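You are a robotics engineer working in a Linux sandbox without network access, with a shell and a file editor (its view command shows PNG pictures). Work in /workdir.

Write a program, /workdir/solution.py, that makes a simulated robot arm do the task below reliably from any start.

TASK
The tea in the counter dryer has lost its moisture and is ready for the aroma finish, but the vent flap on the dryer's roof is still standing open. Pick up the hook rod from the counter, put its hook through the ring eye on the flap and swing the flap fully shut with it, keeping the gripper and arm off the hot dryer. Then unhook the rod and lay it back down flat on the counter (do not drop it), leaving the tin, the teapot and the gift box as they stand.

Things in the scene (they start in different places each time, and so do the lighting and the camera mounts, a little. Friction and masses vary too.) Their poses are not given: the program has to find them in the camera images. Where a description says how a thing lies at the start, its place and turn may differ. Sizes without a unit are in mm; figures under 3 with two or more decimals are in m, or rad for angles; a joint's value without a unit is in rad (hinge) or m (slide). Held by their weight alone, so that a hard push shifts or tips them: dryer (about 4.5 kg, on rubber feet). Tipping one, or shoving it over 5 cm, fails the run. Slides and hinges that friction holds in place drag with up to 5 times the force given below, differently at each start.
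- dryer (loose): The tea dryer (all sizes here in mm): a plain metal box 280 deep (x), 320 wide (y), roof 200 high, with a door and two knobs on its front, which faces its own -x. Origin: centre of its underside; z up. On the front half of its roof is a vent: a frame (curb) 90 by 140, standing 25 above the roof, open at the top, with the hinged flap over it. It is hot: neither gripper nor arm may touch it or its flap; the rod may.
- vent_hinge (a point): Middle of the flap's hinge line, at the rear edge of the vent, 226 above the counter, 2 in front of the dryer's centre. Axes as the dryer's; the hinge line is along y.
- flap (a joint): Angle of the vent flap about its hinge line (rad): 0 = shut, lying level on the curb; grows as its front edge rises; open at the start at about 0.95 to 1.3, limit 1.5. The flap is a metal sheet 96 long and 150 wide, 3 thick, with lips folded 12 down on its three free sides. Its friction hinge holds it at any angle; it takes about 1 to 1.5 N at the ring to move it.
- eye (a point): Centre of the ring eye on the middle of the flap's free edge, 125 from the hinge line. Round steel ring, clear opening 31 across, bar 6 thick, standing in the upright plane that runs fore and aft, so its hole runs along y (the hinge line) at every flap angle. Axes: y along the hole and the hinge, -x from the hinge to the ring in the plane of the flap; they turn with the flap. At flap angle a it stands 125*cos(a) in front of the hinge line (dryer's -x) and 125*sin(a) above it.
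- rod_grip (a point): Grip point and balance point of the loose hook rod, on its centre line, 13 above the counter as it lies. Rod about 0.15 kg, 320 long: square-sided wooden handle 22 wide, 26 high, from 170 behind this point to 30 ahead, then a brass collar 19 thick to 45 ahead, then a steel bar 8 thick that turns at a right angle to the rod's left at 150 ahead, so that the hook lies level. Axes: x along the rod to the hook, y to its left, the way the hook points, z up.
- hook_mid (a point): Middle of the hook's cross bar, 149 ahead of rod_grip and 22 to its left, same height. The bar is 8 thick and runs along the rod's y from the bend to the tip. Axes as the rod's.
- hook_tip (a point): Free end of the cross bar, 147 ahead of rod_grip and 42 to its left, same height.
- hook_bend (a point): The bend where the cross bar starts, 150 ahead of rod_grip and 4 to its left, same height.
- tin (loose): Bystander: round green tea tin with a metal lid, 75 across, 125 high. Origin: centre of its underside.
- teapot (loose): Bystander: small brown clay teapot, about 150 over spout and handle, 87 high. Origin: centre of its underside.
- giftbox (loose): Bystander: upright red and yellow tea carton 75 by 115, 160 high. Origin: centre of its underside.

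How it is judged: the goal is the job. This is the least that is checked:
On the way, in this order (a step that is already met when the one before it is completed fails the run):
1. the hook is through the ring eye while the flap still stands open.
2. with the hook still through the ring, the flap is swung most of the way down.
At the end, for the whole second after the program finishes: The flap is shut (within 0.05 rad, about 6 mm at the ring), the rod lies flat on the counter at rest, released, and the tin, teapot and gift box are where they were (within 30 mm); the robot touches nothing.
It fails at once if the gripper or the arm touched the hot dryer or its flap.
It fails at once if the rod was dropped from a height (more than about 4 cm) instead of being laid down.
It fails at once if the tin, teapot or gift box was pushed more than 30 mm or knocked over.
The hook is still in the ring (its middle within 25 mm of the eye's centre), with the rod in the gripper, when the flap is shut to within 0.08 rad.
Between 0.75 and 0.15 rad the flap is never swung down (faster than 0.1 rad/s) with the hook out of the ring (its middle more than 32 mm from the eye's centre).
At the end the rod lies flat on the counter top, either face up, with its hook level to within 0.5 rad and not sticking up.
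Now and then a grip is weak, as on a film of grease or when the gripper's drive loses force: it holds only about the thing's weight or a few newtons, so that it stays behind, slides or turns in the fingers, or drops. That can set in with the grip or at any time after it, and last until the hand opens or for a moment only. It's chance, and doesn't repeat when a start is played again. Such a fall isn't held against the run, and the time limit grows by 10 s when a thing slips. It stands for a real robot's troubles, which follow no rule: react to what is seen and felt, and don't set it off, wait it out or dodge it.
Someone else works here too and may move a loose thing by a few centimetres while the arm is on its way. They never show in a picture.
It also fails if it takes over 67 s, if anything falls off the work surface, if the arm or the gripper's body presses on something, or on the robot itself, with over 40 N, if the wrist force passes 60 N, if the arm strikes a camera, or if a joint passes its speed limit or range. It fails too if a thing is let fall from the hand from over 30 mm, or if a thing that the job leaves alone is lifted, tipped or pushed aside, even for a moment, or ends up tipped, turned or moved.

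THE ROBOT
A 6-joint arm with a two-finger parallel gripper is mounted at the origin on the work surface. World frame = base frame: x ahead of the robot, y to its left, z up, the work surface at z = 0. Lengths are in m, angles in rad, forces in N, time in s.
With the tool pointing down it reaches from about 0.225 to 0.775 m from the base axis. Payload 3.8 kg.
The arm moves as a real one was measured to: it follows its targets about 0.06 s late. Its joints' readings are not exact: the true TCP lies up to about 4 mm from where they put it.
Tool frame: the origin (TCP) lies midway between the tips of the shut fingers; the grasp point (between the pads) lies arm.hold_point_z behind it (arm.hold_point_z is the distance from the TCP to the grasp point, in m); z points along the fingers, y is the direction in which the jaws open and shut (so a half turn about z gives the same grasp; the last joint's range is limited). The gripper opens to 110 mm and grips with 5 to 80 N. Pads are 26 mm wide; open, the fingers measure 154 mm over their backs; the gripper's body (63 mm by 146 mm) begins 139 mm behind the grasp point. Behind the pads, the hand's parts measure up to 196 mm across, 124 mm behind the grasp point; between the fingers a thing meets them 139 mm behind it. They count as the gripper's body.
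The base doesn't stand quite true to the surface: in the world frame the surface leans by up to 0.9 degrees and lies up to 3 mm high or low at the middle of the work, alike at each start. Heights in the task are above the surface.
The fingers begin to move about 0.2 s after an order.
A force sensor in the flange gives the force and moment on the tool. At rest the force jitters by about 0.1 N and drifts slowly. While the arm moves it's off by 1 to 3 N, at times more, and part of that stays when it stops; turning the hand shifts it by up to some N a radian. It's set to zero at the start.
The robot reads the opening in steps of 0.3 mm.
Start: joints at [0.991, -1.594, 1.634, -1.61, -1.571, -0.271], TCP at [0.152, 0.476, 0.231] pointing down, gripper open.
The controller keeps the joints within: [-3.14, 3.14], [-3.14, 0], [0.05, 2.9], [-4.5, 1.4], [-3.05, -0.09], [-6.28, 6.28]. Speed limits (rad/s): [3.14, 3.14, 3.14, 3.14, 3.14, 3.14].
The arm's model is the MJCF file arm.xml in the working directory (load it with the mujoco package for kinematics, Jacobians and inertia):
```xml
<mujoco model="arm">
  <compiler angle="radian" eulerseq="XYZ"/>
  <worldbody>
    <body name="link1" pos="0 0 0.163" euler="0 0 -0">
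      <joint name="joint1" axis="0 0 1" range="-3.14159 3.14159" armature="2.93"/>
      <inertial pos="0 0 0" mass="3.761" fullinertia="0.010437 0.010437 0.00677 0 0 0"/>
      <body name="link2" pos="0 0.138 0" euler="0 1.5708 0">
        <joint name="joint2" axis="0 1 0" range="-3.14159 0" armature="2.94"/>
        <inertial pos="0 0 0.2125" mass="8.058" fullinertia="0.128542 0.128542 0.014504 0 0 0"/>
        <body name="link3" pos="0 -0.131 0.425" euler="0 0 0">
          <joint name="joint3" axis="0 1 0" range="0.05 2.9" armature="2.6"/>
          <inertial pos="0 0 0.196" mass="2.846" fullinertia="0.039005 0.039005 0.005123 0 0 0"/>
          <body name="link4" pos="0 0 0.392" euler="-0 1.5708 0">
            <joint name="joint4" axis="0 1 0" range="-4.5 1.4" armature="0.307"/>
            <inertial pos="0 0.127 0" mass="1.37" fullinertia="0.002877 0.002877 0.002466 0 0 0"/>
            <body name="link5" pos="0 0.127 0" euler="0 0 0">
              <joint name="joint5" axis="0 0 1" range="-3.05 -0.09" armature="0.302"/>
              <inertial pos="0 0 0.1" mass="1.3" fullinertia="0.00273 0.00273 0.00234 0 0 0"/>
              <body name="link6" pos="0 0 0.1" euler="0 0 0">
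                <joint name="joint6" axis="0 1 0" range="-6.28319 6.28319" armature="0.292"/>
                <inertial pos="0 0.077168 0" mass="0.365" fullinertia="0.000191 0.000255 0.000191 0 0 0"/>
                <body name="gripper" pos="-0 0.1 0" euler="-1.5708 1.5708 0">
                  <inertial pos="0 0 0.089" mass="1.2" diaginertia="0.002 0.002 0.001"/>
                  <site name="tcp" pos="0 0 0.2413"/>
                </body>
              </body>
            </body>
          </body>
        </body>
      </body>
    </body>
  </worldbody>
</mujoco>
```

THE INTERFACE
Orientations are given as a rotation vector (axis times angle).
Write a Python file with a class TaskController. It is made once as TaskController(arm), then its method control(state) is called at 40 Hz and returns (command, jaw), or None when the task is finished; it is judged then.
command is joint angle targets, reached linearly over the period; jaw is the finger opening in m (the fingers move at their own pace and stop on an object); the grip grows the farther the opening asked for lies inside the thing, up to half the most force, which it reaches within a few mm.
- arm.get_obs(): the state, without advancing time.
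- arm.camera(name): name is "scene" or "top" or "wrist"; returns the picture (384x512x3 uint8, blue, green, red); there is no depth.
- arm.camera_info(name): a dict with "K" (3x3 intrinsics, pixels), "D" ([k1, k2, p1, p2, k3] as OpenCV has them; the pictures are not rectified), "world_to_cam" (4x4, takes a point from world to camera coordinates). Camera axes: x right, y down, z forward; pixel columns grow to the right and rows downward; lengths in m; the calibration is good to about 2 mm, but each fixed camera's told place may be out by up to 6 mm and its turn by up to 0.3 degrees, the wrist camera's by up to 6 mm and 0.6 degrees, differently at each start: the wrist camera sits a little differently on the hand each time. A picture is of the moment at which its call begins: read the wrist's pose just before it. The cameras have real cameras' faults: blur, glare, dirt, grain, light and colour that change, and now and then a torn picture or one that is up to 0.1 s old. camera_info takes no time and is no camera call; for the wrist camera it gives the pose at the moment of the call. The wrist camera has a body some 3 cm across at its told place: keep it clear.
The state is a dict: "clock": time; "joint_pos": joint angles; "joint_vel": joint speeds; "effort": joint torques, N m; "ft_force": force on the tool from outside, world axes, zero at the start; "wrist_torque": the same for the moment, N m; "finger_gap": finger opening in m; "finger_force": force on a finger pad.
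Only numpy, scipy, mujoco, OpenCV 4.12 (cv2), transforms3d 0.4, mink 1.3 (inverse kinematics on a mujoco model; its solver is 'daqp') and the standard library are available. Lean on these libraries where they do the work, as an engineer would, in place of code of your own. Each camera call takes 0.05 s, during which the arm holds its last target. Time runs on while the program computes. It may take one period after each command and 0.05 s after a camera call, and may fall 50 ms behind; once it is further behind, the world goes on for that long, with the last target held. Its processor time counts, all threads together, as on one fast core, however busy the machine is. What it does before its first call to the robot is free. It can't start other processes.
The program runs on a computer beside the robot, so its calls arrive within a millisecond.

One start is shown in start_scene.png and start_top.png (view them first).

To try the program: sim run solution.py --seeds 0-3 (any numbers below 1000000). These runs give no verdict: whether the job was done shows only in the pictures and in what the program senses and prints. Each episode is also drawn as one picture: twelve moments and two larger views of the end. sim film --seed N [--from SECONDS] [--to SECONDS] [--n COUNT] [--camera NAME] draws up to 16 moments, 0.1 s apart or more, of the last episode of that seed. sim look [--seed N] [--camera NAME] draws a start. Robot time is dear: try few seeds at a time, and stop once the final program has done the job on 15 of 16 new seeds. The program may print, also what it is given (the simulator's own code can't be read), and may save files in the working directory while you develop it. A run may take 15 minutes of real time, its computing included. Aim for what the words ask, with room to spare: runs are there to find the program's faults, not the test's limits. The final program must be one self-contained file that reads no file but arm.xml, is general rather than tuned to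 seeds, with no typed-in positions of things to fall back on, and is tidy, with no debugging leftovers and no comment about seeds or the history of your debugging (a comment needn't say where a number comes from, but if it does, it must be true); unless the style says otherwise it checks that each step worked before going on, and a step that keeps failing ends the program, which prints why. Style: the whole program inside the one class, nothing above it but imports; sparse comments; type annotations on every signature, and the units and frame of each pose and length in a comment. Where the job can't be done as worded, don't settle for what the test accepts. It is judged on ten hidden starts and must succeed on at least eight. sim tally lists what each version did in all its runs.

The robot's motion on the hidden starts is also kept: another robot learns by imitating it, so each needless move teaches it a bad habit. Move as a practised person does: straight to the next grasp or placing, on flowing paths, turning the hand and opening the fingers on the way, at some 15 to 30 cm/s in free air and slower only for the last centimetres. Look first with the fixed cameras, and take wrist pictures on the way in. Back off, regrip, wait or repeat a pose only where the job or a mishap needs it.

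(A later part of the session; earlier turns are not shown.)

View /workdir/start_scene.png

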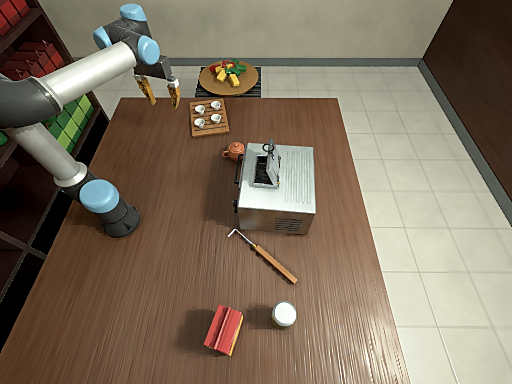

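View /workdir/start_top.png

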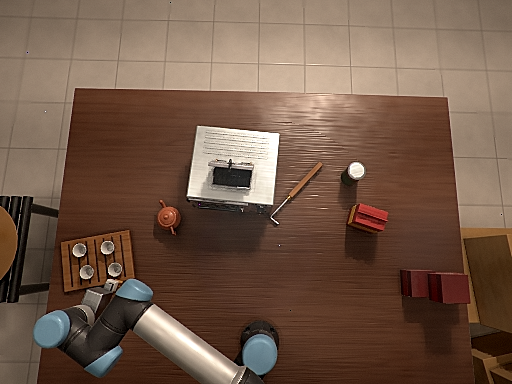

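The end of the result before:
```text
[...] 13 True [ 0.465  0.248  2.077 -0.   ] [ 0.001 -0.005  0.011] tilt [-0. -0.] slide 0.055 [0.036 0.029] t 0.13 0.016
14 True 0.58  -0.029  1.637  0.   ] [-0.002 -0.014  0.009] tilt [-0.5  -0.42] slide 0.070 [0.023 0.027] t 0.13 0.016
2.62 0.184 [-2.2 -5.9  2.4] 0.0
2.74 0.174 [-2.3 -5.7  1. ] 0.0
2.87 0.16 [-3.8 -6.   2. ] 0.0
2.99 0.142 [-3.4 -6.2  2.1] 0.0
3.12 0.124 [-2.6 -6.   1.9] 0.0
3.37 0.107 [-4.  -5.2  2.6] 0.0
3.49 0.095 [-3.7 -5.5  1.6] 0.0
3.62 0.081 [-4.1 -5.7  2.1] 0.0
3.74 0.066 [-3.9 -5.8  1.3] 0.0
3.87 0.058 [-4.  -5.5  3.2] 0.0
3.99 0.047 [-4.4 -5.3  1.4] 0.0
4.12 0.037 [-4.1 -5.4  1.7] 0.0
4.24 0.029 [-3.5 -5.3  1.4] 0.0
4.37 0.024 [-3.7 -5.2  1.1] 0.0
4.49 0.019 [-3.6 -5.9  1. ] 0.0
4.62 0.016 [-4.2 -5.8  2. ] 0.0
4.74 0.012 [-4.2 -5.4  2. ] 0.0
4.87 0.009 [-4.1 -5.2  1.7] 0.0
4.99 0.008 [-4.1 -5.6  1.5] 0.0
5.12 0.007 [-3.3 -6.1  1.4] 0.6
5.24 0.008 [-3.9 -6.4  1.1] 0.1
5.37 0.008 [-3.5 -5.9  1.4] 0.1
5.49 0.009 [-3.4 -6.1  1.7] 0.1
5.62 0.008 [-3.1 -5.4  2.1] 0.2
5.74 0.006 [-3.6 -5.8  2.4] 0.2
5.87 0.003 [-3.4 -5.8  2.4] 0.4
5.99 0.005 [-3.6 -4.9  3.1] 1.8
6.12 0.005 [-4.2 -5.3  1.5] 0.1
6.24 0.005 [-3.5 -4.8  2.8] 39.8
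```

```bash
cd /workdir; sed -n 1,520p solution.py
```

```bash
cd /workdir; awk 'length>120{print FILENAME":"FNR": "$0}' solution.py; wc -l solution.py; python -m pyflakes solution.py 2>&1 | head; which black ruff
```

```text
from collections import deque
from collections.abc import Callable, Generator, Sequence
from itertools import product
from types import SimpleNamespace
from typing import Any

import cv2
import mink
import mujoco
import numpy as np
from scipy import fft
from scipy.interpolate import BPoly
from scipy.spatial.transform import Rotation


class TaskController:
    """Shuts the dryer's vent flap with the hook rod, then lays the rod down.

    Units are m, rad, N and s. A pose is (x, y, z, yaw, roll, pitch), turned in that order, in the
    world frame unless said otherwise; positive pitch is nose down. The hand frame has its origin
    at the TCP, x towards the wrist camera's side and z up the fingers.
    """

    Steps = Generator[tuple[np.ndarray, float], None, Any]

    DT = 0.025
    TOOL_IN_HAND = np.diag([-1.0, 1.0, -1.0, 1.0])
    UP = np.array([0.0, 0.0, 1.0, 0.0, 0.0, 0.0])
    FAST, NEAR, SLOW = 0.28, 0.12, 0.018  # m/s
    TURN_RADIUS = 0.2  # m of travel that a turn of 1 rad counts for
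    JAW_OPEN, JAW_LOOSE, JAW_SHUT = 0.044, 0.029, 0.0  # m

    HINGE = np.array([-0.002, 0.0, 0.226])  # m, dryer frame
    EYE_ARM = 0.125  # m, hinge line to the ring's centre
    PLAY = 0.0115  # m, the hook's radial play in the ring
    STANDOFF = 0.045  # m along the hinge, ring to the hook's middle when unhooked
    ROD_HEIGHT = 0.013  # m, the lying rod's centre line above the counter
    GRIP_AHEAD = 0.012  # m, rod frame x of the TCP
    HOOK_STIFFNESS = 370.0  # N/m across the gripped rod, at the hook
    MARGIN = 0.022  # m, least room planned between the hand and any thing

    # Plan-view search grid: cell (m), corner (m, world) and size (cells).
    CELL, CORNER, GRID = 0.004, (0.05, -0.64), (256, 320)
    # Name: (height of its outline, radius kept clear, full height) in m, and BGR weights.
    BYSTANDERS = {
        "tin": (0.122, 0.04, 0.125, (1.0, 0.5, -0.5)),
        "teapot": (0.045, 0.08, 0.087, (-1.0, 0.0, 1.0)),
        "gift box": (0.145, 0.07, 0.16, (1.0, -2.0, 1.0)),
    }

    # Layout of the estimate that all pictures refine together.
    CAMERA = {"scene": np.arange(0, 6), "top": np.arange(6, 12), "wrist": np.arange(12, 18)}  # pose errors
    COUNTER = np.arange(18, 21)  # height (m, world) and slopes along x and y
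    DRYER = np.arange(21, 25)  # x, y (m, world), yaw, height error (m)
    FLAP = np.arange(25, 26)  # angle
    ROD = np.arange(26, 30)  # the lying rod, like DRYER
    GRIP = np.arange(30, 36)  # the held rod's pose in the hand frame
    AGE = np.arange(36, 37)  # s, age of the picture being fitted

    def __init__(self, arm: Any) -> None:
        cv2.setNumThreads(1)
        self.arm = arm
        self.model = mujoco.MjModel.from_xml_path("arm.xml")
        self.sensed = mink.Configuration(self.model)
        self.commanded = mink.Configuration(self.model)
        self.task = mink.FrameTask("tcp", "site", position_cost=1.0, orientation_cost=0.3)
        self.limits = [mink.ConfigurationLimit(self.model)]
        self.state: dict[str, Any] = {}
        self.forces: deque[np.ndarray] = deque(maxlen=3)
        self.pad_forces: deque[float] = deque(maxlen=4)
        self.trail: deque[np.ndarray] = deque(maxlen=14)
        self.smoothing = np.hanning(16)[1:-1] / np.hanning(16).sum()
        self.pose = np.zeros(6)  # last hand pose commanded
        self.jaw = self.JAW_OPEN
        self.shut = False
        self.seat = np.zeros(6)  # hand pose in which the rod was gripped
        self.gripped = np.zeros(6)  # the rod's pose in the hand frame at that moment
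        self.side = 1  # +1 while the hook points to the lying rod's left, -1 if it has flipped
        self.bystanders: list[tuple[np.ndarray, float, float]] = []  # xy (world), radius, height

        self.x = np.zeros(37)
        self.cov = np.eye(37)
        for name, index in self.CAMERA.items():
            self._assume(index, 0.0, [0.003] * 3 + [0.005 if name == "wrist" else 0.003] * 3)
        self._assume(self.COUNTER, 0.0, [0.003, 0.008, 0.008])

        axes = [c + self.CELL * np.arange(n) for c, n in zip(self.CORNER, self.GRID)]
        self.cells = np.stack(np.meshgrid(*axes, indexing="ij"), -1)
        self._build_templates()
        self.steps = self._job()

    def control(self, state: dict[str, Any]) -> tuple[np.ndarray, float] | None:
        self.state = state
        self.forces.append(np.array(state["ft_force"]))
        self.pad_forces.append(state["finger_force"])
        return next(self.steps, None)

    # ------------------------------------------------------------------ the job

    def _job(self) -> Steps:
        self.commanded.update(self.state["joint_pos"])
        hand = self._hand(self.state["joint_pos"])
        self.pose = self._vector(hand)
        self._halt()
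        self.hand_to_camera = self.arm.camera_info("wrist")["world_to_cam"] @ hand
        for _ in range(6):
            if self._survey():
                break
            yield from self._wait(0.3)
        else:
            print("Stopping: the dryer, its flap and the rod could not all be found.")
            return
        for _ in range(4):
            trouble = yield from self._pick_up()
            holding = not trouble
            if holding and not self.shut:
                trouble = yield from self._shut_flap()
            self._report(trouble)
            if holding:
                self._report((yield from self._lay_down()))
            if self.jaw == self.JAW_SHUT:
                print("Stopping: the rod cannot be released safely.")
                return
            if not (yield from self._find_rod_again()):
                print("Stopping: the rod is not lying flat on the counter within reach.")
                return
            if self.shut:
                print("Done: the flap is shut and the rod lies on the counter.")
                return
        print("Stopping: the job keeps failing.")

    def _report(self, trouble: str) -> None:
        if trouble:
            print(f"Mishap at {self.state['clock']:.1f} s: {trouble}.")

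    def _survey(self) -> bool:
        """Finds everything with the fixed cameras."""
        views = [self._look("scene", 2), self._look("top", 2)]
        score, place = self._search("dryer", views)
        if score < 0.3:
            return False
        self._place(self.DRYER, place)
        for view in views:
            self._fit(view, ["dryer"])
        self._find_bystanders(views)
        return self._find_flap(views, 0.85, 1.45) and self._find_rod(views, [1])

    def _pick_up(self) -> Steps:
        """Grips the rod at its balance point. Returns what went wrong, if anything."""
        self.jaw = self.JAW_OPEN
        ways = self._plan_grasp()
        entry = self._grasp_pose(*ways[0])
        if np.linalg.norm(self.pose[:3] - entry[:3]) > 0.13 or abs(self.pose[3] - entry[3]) > 0.4:
            above = self._backed(entry, 0.1)
            leave = max(0.2 - self.pose[2], 0.0) * self.UP
            yield from self._travel(self._route(above, leave, self._backed(entry, 0.21) - above), self.FAST, self.NEAR)
        yield from self._track("dryer", [self._look("scene")])
        for height, end_speed in ((0.045, self.NEAR), (0.006, 0.03)):
            for _ in range(3):
                before = self.x[self.ROD[:2]].copy()
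                seen = yield from self._track("rod", [self._look("wrist")])
                if not seen:
                    self._find_rod([self._look("scene"), self._look("top")], [self.side])
                moved = np.linalg.norm(self.x[self.ROD[:2]] - before) > 0.012
                if moved or self._entry_room(self._grasp_pose(*ways[0])) < 0.012:
                    ways = self._plan_grasp()
                entry, seat = (self._grasp_pose(*way) for way in ways)
                if seen and not moved:
                    break
                yield from self._travel([self._backed(entry, 0.07)], self.NEAR)
            else:
                return "the wrist camera does not find the rod"
            if min(self._clearance([entry, seat])) < 0.006:
                return "there is no room for the hand at the rod"
            if not (yield from self._travel([self._backed(entry, height)], self.NEAR, end_speed, stop=self._bump(9.0))):
                yield from self._travel([self._backed(self.pose, 0.08)], self.NEAR)
                return "the fingers met something on the way down"
        if ways[0] != ways[1]:
            self.jaw = self.JAW_LOOSE
            yield from self._travel([self._backed(entry, 0.002)], self.SLOW)
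            yield from self._travel([seat + 0.004 * self.UP], 0.08, 0.04, stop=self._bump(12.0))
        touched = not (yield from self._travel([seat - 0.012 * self.UP], self.SLOW, stop=self._bump(2.5)))
        self.jaw = self.JAW_SHUT
        if touched:
            self._note_counter()
        seat[2] = self._tip_level(seat) + 0.001
        self.pose[2] = seat[2]
        self._halt()
        for _ in range(24):
            if min(self.pad_forces) > 20.0:
                break
            yield from self._step(seat)
        if self._grip_failing():
            self.jaw = self.JAW_OPEN
            yield from self._wait(0.4)
            yield from self._travel([self._backed(seat, 0.07)], self.NEAR)
            return "the fingers did not close firmly on the handle"
        lying = self._on_counter(self.x, [*self._rod_origin(seat), seat[3], self.ROD_HEIGHT])
        grip = self._vector(np.linalg.inv(self._matrix(seat)) @ lying)
        grip[[1, 3, 4]] = 0.0
        self._assume(self.GRIP, grip, [0.003, 0.001, 0.0015, 0.02, 0.03, 0.02])
        self.seat, self.gripped = seat, grip
        return ""

    def _shut_flap(self) -> Steps:
        """Hooks the ring, swings the flap shut and unhooks. Returns what went wrong, if anything."""
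        path = self._route(self._viewpoint(), 0.16 * self.UP, self._along_dryer(-0.07, 0.0, 0.0), holding=True)
        lift = int(np.argmax(path[:, 2] > self.pose[2] + 0.04))
        squeeze = min(self.pad_forces)
        yield from self._travel(path[: lift + 1], self.NEAR, stop=self._grip_failing)
        if self._grip_failing() or max(self.pad_forces) < 0.7 * squeeze or not self._check_grip():
            return "the grip gave way on lifting"
        if not (yield from self._travel(path[lift + 1 :], self.FAST, self.NEAR, stop=self._grip_failing)):
            return "the grip failed on the way to the ring"
        trouble = ""
        for attempt in range(3):
            if attempt:
                yield from self._travel([self._viewpoint()], self.NEAR, 0.05)
            views = [self._look("scene"), self._look("wrist")]
            yield from self._track("dryer", views)
            if not self._check_grip(views[1]):
                return "the rod has slipped in the fingers"
            trouble = yield from self._insert()
            if not trouble:
                trouble = yield from self._swing()
                if not self._rod_lost():
                    yield from self._withdraw()
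                seen = self._find_flap([self._look("scene"), self._look("wrist")], -0.04, 1.45)
                self.shut = seen and self._flap() < 0.04
                if self.shut or trouble:
                    return trouble
                trouble = "the flap is still open" if seen else "the flap cannot be seen"
            if self._grip_failing():
                return trouble
            self._report(trouble)
        return "the hook keeps missing the ring"

    def _insert(self) -> Steps:
        """Lines the hook up beside the ring and slides it through."""
        for _ in range(3):
            goal = self._hook_pose(self._flap(), self.STANDOFF + 0.005)
            if not (yield from self._travel([goal + 0.01 * self.UP], 0.1, 0.05, stop=self._grip_failing)):
                return "the grip failed beside the ring"
            yield from self._wait(0.1)
            self._loosen(self.DRYER, [0.001, 0.001, 0.003, 0.001])
            view = self._look("wrist")
            if self._rod_slid(view):
                return "the rod slipped beside the ring"
            bounds = max(self._flap() - 0.24, 0.0), self._flap() + 0.25
            seen = self._find_flap([view], *bounds) or self._find_flap([self._look("scene"), view], *bounds)
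            if seen and np.linalg.norm((self._hook_pose(self._flap(), self.STANDOFF + 0.005) - goal)[:3]) < 0.01:
                break
        else:
            return "the ring cannot be seen"
        path = [self._hook_pose(self._flap(), y) for y in (self.STANDOFF - 0.008, 0.0)]
        bump = self._bump(4.0)
        if (yield from self._travel(path, 0.07, stop=bump)) and (yield from self._settle(bump)):
            return ""
        yield from self._travel([self._hook_pose(self._flap(), self.STANDOFF + 0.005)], 0.06)
        yield from self._settle()
        self._loosen(self.FLAP, 0.05)
        return "the hook caught on the ring"

    def _swing(self) -> Steps:
        """Draws the hook round the hinge until the flap seats, then centres it in the ring again.

        The pads hold little torque, so a stiff flap is drawn with the rod in tension.
        """
        angle = self._flap()  # where the unloaded hook would be on the arc
        rest = self._force()
        frame = self._frame("dryer", self.x)[:3, :3]
        rate = outward = 0.0
        drag = 5.0  # N, until it has been felt
        drags: list[float] = []
        start, check_at = angle, angle - 0.55
        trouble = ""
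        while True:
            cruise = np.interp(angle, [-0.13, 0.1], [0.35, 0.95])
            rate = min(rate + 3.5 * self.DT, cruise)
            angle -= rate * self.DT
            yield self._send(self._hook_pose(angle, 0.0, outward))
            flap = max(angle + (self.PLAY + drag / self.HOOK_STIFFNESS) / self.EYE_ARM, 0.0)
            fx, _, fz = (self._force() - rest) @ frame
            resist = fx * np.sin(flap) + fz * np.cos(flap)
            tension = fx * np.cos(flap) - fz * np.sin(flap)
            skew = max(flap - self._rod_pitch(angle), 0.3)
            wanted = np.clip((resist * np.cos(skew) - 3.0) / np.sin(skew), 0.0, 11.0)
            outward = np.clip(outward + 0.002 * (wanted - tension) * self.DT, -0.008, 0.014)
            if flap > 0.08 and angle < start - 0.15:
                drags.append(resist)
            if len(drags) > 8:
                drag = float(np.clip(np.median(drags[-20:]), 0.0, 8.0))
            seated = -(self.PLAY + min(drag, 5.0) / self.HOOK_STIFFNESS) / self.EYE_ARM
            if self._grip_failing():
                trouble = "the grip failed during the swing"
            elif np.hypot(resist, tension) > 25.0:
                trouble = "the flap jams"
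            elif (angle < seated and resist > drag + 2.5) or angle < seated - 0.11:
                break
            elif angle < check_at:
                check_at, rate = -np.inf, 0.5 * rate
                if self._rod_slid(self._look("wrist")):
                    trouble = "the rod slipped during the swing"
            if trouble:
                break
        self._halt()
        if self._rod_lost():
            return trouble
        if not trouble and self._rod_slid(self._look("wrist")):
            trouble = "the rod slipped as the flap closed"
        free = angle + (np.clip(resist / self.HOOK_STIFFNESS, 0.0, 0.014) + 0.009) / self.EYE_ARM
        # Going back to the ring also pushes a rod that has slid back into the fingers.
        if trouble and self._find_flap([self._look("scene"), self._look("wrist")], max(angle, 0.0), start + 0.05):
            free = self._flap() + 0.03
        back = [self._hook_pose(a, 0.0) for a in np.linspace(angle, free, 8)[1:]]
        yield from self._travel(back, 0.07, stop=self._bump(20.0))
        return trouble

    def _withdraw(self) -> Steps:
        yield from self._wait(0.1)
        out = self.trail[-1] + self._along_dryer(0.0, -self.STANDOFF * self.side, 0.0)
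        yield from self._travel([out], 0.09, 0.05)

    def _lay_down(self) -> Steps:
        """Lays the rod on a free part of the counter and lets go. Returns what went wrong, if anything."""
        spot = self.seat.copy()
        if self.pose[2] > 0.09 and not self._rod_lost():
            spot = self._plan_spot()
            path = self._route(spot + 0.06 * self.UP, self._along_dryer(-0.05, 0.0, 0.02), 0.08 * self.UP, holding=True)
            if (yield from self._travel(path, self.FAST, self.NEAR, stop=self._rod_lost)):
                self._check_grip()
                spot[5] = np.clip(-self.x[self.GRIP[5]], spot[5] - 0.05, 0.0)
        if self._rod_lost():
            self.jaw = self.JAW_OPEN
            yield from self._wait(0.4)
            if self.pose[2] < 0.09:
                yield from self._travel([self._backed(self.seat, 0.09)], self.NEAR)
            return "the rod fell out of the fingers"
        spot[2] = self._tip_level(spot)
        if (yield from self._travel([spot + 0.005 * self.UP], self.NEAR, 0.03, stop=self._bump(12.0))):
            yield from self._travel([spot - 0.005 * self.UP], self.SLOW, stop=self._bump(2.0))
        self.pose[2] = self._hand(self.state["joint_pos"])[2, 3]
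        self._halt()
        if self.pose[2] > spot[2] + 0.025:
            return "the rod will not go down flat"
        self.jaw = self.JAW_OPEN
        rod = self._vector(self._matrix(self.pose) @ self._matrix(self.x[self.GRIP]))
        self._place(self.ROD, rod[[0, 1, 3]])
        for _ in range(40):
            yield from self._step(self.pose)
            if self.state["finger_gap"] > 0.03:
                break
        yield from self._travel([self._backed(self.pose, 0.08)], 0.18)
        return ""

    def _find_rod_again(self) -> Steps:
        """Finds the released rod: under the hand, or else anywhere, moving the hand out of the way."""
        yield from self._settle()
        if self.pose[2] < 0.15 and (yield from self._track("rod", [self._look("wrist")])):
            return True
        for bearing in (0.7, 1.0, None):
            views = [self._look("scene", 2), self._look("top", 2)]
            if self._find_rod(views, [self.side, -self.side]):
                return self.shut or 0.28 < np.linalg.norm(self.x[self.ROD[:2]]) < 0.75
            if bearing:
                aside = np.r_[self._turned(bearing, [0.42, 0.0]), 0.28, self.pose[3], 0.0, 0.0]
                yield from self._travel(self._route(aside, 0.1 * self.UP, np.zeros(6)), self.FAST)
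                yield from self._settle()
        return False

    # ------------------------------------------------------------------ touch

    def _force(self) -> np.ndarray:
        return np.mean(self.forces, axis=0)

    def _bump(self, limit: float) -> Callable[[], bool]:
        """A test for the wrist force changing by more than limit (N) from its present value."""
        rest = self._force()
        return lambda: bool(np.linalg.norm(self._force() - rest) > limit)

    def _rod_lost(self) -> bool:
        return self.state["finger_gap"] < 0.012

    def _grip_failing(self) -> bool:
        return not 0.016 < self.state["finger_gap"] < 0.027 or max(self.pad_forces) < 15.0

    def _tip_level(self, pose: np.ndarray, jaw: float = 0.022) -> float:
        """TCP height (m, world) at which the lowest corner of a pad meets the counter."""
        counter = self._on_counter(self.x, [pose[0], pose[1], 0.0, 0.0])[2, 3]
        return counter + 0.012 * abs(np.sin(pose[5])) + (jaw / 2 + 0.002) * abs(np.sin(pose[4]))

    def _note_counter(self) -> None:
        """Updates the counter's height from the fingertips touching it."""
        pose = self._vector(self._hand(self.state["joint_pos"]))
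        slope = np.zeros(len(self.x))
        slope[self.COUNTER] = 1.0, pose[0] - 0.55, pose[1]
        gain = self.cov @ slope / (slope @ self.cov @ slope + 0.001**2)
        self.x += gain * np.clip(pose[2] + 0.0005 - self._tip_level(pose), -0.008, 0.008)
        self.cov -= np.outer(gain, slope @ self.cov)

    # ------------------------------------------------------------------ motion

    def _hand(self, joints: np.ndarray) -> np.ndarray:
        self.sensed.update(joints)
        return self.sensed.get_transform_frame_to_world("tcp", "site").as_matrix() @ self.TOOL_IN_HAND

    def _send(self, pose: np.ndarray) -> tuple[np.ndarray, float]:
        self.pose = pose
        before = self.commanded.q.copy()
        self.task.set_target(mink.SE3.from_matrix(self._matrix(pose) @ self.TOOL_IN_HAND))
        for _ in range(2):
            move = mink.solve_ik(self.commanded, [self.task], 1.0, "daqp", 1e-5, limits=self.limits)
            self.commanded.integrate_inplace(move, 1.0)
        move = self.commanded.q - before
        self.commanded.update(before + move / max(1.0, np.abs(move).max() / (2.4 * self.DT)))
        return self.commanded.q.copy(), self.jaw

    def _step(self, lead: np.ndarray) -> Steps:
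        """One period of following a leading pose; the smoothing rounds corners, starts and stops."""
        self.trail.append(lead)
        yield self._send(self.smoothing @ np.array(self.trail))

    def _halt(self) -> None:
        self.trail.extend([self.pose] * self.trail.maxlen)

    def _wait(self, seconds: float) -> Steps:
        for _ in range(round(seconds / self.DT)):
            yield from self._step(self.trail[-1])

    def _settle(self, stop: Callable[[], bool] | None = None) -> Steps:
        while np.abs(self.pose - self.trail[-1]).max() > 2e-4:
            yield from self._step(self.trail[-1])
            if stop and stop():
                self._halt()
                return False
        return True

    def _travel(self, path: Sequence[np.ndarray], speed: float, end_speed: float | None = None,
                stop: Callable[[], bool] | None = None) -> Steps:
        """Leads the hand through poses at speed (m/s). Returns False if stop cut it short."""
        poses = np.vstack([self.trail[-1], path])
        legs = np.diff(poses, axis=0)
        lengths = np.maximum(np.linalg.norm(legs[:, :3], axis=1), self.TURN_RADIUS * np.linalg.norm(legs[:, 3:], axis=1))
        marks = np.r_[0.0, np.cumsum(lengths + 1e-9)]
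        done = 0.0
        while done < marks[-1]:
            done += self.DT * min(speed, (end_speed or speed) + 2.5 * max(marks[-1] - done - 0.01, 0.0))
            yield from self._step(np.array([np.interp(done, marks, column) for column in poses.T]))
            if stop and stop():
                if speed <= self.NEAR:
                    self._halt()
                return False
        return True

    # ------------------------------------------------------------------ planning

    def _grasp_pose(self, roll: float, lean: float, slide: float = 0.0, turn: float = 0.0) -> np.ndarray:
        """Hand pose at the lying rod, leaning sideways and back, slid (m) to the rod's left and turned."""
        x, y, yaw, _ = self.x[self.ROD]
        middle = np.clip(self.pose[3], -0.4, 0.4)
        yaw = (yaw - middle + np.pi) % (2 * np.pi) - np.pi + middle
        pose = np.r_[[x, y] + self._turned(yaw, [self.GRIP_AHEAD, slide]), 0.0, yaw + turn, roll, -lean]
        pose[2] = self._tip_level(pose, 0.04)
        return pose

    def _entry_room(self, entry: np.ndarray) -> float:
        return min(self._clearance([self._backed(entry, height) for height in (0.0, 0.05, 0.1)]))

    def _wrist_room(self, poses: np.ndarray) -> np.ndarray:
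        """How much nearer (m) the wrist may come to the shoulder, with the hand down at the counter."""
        return np.linalg.norm(poses[..., :2] + 0.34 * self._matrix(poses)[..., :2, 2], axis=-1) - 0.28

    def _plan_grasp(self) -> tuple[tuple[float, ...], tuple[float, ...]]:
        """Arguments of _grasp_pose for reaching round the handle and for gripping it.

        The hand leans back so that its camera sees the hook. Close to the dryer it also leans
        sideways and slides the rod clear, since only a square, deep grip holds the flap's drag.
        """
        leans = [lean for lean in (0.5, 0.42, 0.34, 0.25) if self._wrist_room(self._grasp_pose(0.0, lean)) > 0.0] or [0.15]
        for lean in [lean for lean in leans if lean > 0.3] or leans:
            if self._entry_room(self._grasp_pose(0.0, lean)) > self.MARGIN:
                return (0.0, lean), (0.0, lean)

        def entry_merit(way: tuple[float, ...]) -> float:
            return min(self._entry_room(self._grasp_pose(*way)), self.MARGIN) - 0.012 * abs(way[0]) + 0.004 * way[1]

        def seat_merit(way: tuple[float, ...]) -> float:
            seat = self._grasp_pose(*way)
            rod = self._matrix(np.r_[self._rod_origin(seat), self.ROD_HEIGHT, seat[3], 0.0, 0.0])
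            room = min(*self._clearance([seat, (seat + entry) / 2]), self._gaps(rod[None], self._rod_balls())[0])
            return min(room, self.MARGIN) - 0.04 * abs(way[2]) - 0.008 * abs(way[3])

        away = np.sign(self._turned(-self.x[self.ROD[2]], self.x[self.ROD[:2]] - self.x[self.DRYER[:2]])[1])
        lean = min(leans[0], 0.42)
        way_in = max(product(-away * np.arange(0.0, 0.61, 0.1), (lean, lean / 2, 0.0)), key=entry_merit)
        entry = self._grasp_pose(*way_in)
        return way_in, max(product([0.0], [lean], away * np.arange(0.01, 0.12, 0.015), (0.0, 0.25, -0.25)), key=seat_merit)

    def _plan_spot(self) -> np.ndarray:
        """Hand pose for laying the rod down: near, between the robot and the dryer, and roomy."""
        bearing = np.arctan2(self.pose[1], self.pose[0])
        spots = np.array([
            [*self._turned(bearing, [reach, aside]), 0.005, self.pose[3] + turn, 0.0, -self.gripped[5]]
            for reach, aside, turn in product((0.36, 0.4, 0.44), (-0.1, 0.0, 0.1), (-1.4, -1.0, -0.6, 0.0, 0.6, 1.0, 1.4))
        ])
        effort = np.linalg.norm((spots - self.pose)[:, :2], axis=1) + 0.1 * np.abs(spots[:, 3] - self.pose[3])
        cramp = np.maximum(0.07 - self._clearance(spots, holding=True), 0.0) + np.maximum(0.015 - self._wrist_room(spots), 0.0)
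        return spots[np.argmin(effort + 10.0 * cramp)]

    def _route(self, goal: np.ndarray, leave: np.ndarray, arrive: np.ndarray, holding: bool = False) -> np.ndarray:
        """A curve of hand poses to goal, setting off along leave and coming in from goal + arrive."""
        start = self.trail[-1]
        middle = (start + leave + goal + arrive) / 2
        middle[:2] *= max(1.0, 0.34 / np.linalg.norm(middle[:2]))
        room = self._clearance([start, goal], holding)
        best, least = None, np.inf
        for outward, back, rise in product((0.0, 0.05, 0.12), (0.0, 0.08, 0.18), (0.0, 0.08)):
            knots = [start, start + leave + self._along_dryer(-outward, 0.0, 0.0),
                     middle + self._along_dryer(-back, 0.0, rise), goal + arrive, goal]
            path = BPoly(np.array(knots)[:, None], [0.0, 1.0])(np.linspace(0.0, 1.0, 49)[1:])
```

```text
solution.py:443:         lengths = np.maximum(np.linalg.norm(legs[:, :3], axis=1), self.TURN_RADIUS * np.linalg.norm(legs[:, 3:], axis=1))
solution.py:479:         leans = [lean for lean in (0.5, 0.42, 0.34, 0.25) if self._wrist_room(self._grasp_pose(0.0, lean)) > 0.0] or [0.15]
solution.py:497:         return way_in, max(product([0.0], [lean], away * np.arange(0.01, 0.12, 0.015), (0.0, 0.25, -0.25)), key=seat_merit)
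solution.py:504:             for reach, aside, turn in product((0.36, 0.4, 0.44), (-0.1, 0.0, 0.1), (-1.4, -1.0, -0.6, 0.0, 0.6, 1.0, 1.4))
solution.py:507:         cramp = np.maximum(0.07 - self._clearance(spots, holding=True), 0.0) + np.maximum(0.015 - self._wrist_room(spots), 0.0)
solution.py:704:             match = self._match(view, "flap", self.parts["flap"][0], frame, np.eye(2) * (4.0 if view.name == "wrist" else 0.0))
solution.py:720:         dryer = np.abs(self._apply(np.linalg.inv(self._frame("dryer", self.x)), np.dstack([self.cells, np.zeros(self.GRID)])))
solution.py:743:             finger = np.array([[x, half + y, z] for x in (-0.016, 0.016) for y, z in ((0, 0), (0.008, 0), (0, 0.13), (0.045, 0.13))])
solution.py:800:             response = np.abs(response) - np.abs(gradient @ (normals[:, ::-1] * np.float32([1, -1]))[:, :, None])[..., 0]
solution.py:818:         flat = cv2.GaussianBlur(cv2.remap(plain, pixels, None, cv2.INTER_LINEAR, borderMode=cv2.BORDER_REPLICATE), (0, 0), 1.0)
solution.py:851:             usual = dict(radius=0.0, signed=True, channel="grey", sigma=0.0015, least=0.5, open_start=False, open_end=False)
solution.py:854:         def edge(name: str, a: Sequence[float], b: Sequence[float], bright: Sequence[float], pieces: int, **options: Any) -> list:
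solution.py:855:             return [part(name, points, bright, **options) for points in np.split(np.linspace(a, b, 12 * pieces), pieces)]
solution.py:865:         hook = np.vstack([np.linspace((0.125, 0, 0), (0.146, 0, 0), 7), np.linspace((0.15, 0.004, 0), (0.147, 0.042, 0), 12)])
solution.py:882:                 sides.append(np.c_[a + (b - a) * (np.arange(count) + 0.5) / count, np.full(count, weight * 1j * (b - a) / abs(b - a))])
solution.py:893:                 np.add.at(kernel, tuple(np.round(c / self.CELL).astype(int) for c in (places.real, places.imag)), normals)
solution.py:911:             "flap": [((-0.096, -0.075, -0.012), (0.0, 0.075, 0.003)), ((-0.147, -0.003, -0.022), (-0.096, 0.003, 0.022))],
solution.py:917:         balls += [(x, y, z, 0.006) for x, y, z in product((-0.026, 0.0, 0.026), np.linspace(-0.068, 0.068, 7), (0.163, 0.187, 0.211, 0.235))
945 solution.py
which: no black in (/usr/local/sbin:/usr/local/bin:/usr/sbin:/usr/bin:/sbin:/bin)
which: no ruff in (/usr/local/sbin:/usr/local/bin:/usr/sbin:/usr/bin:/sbin:/bin)
```

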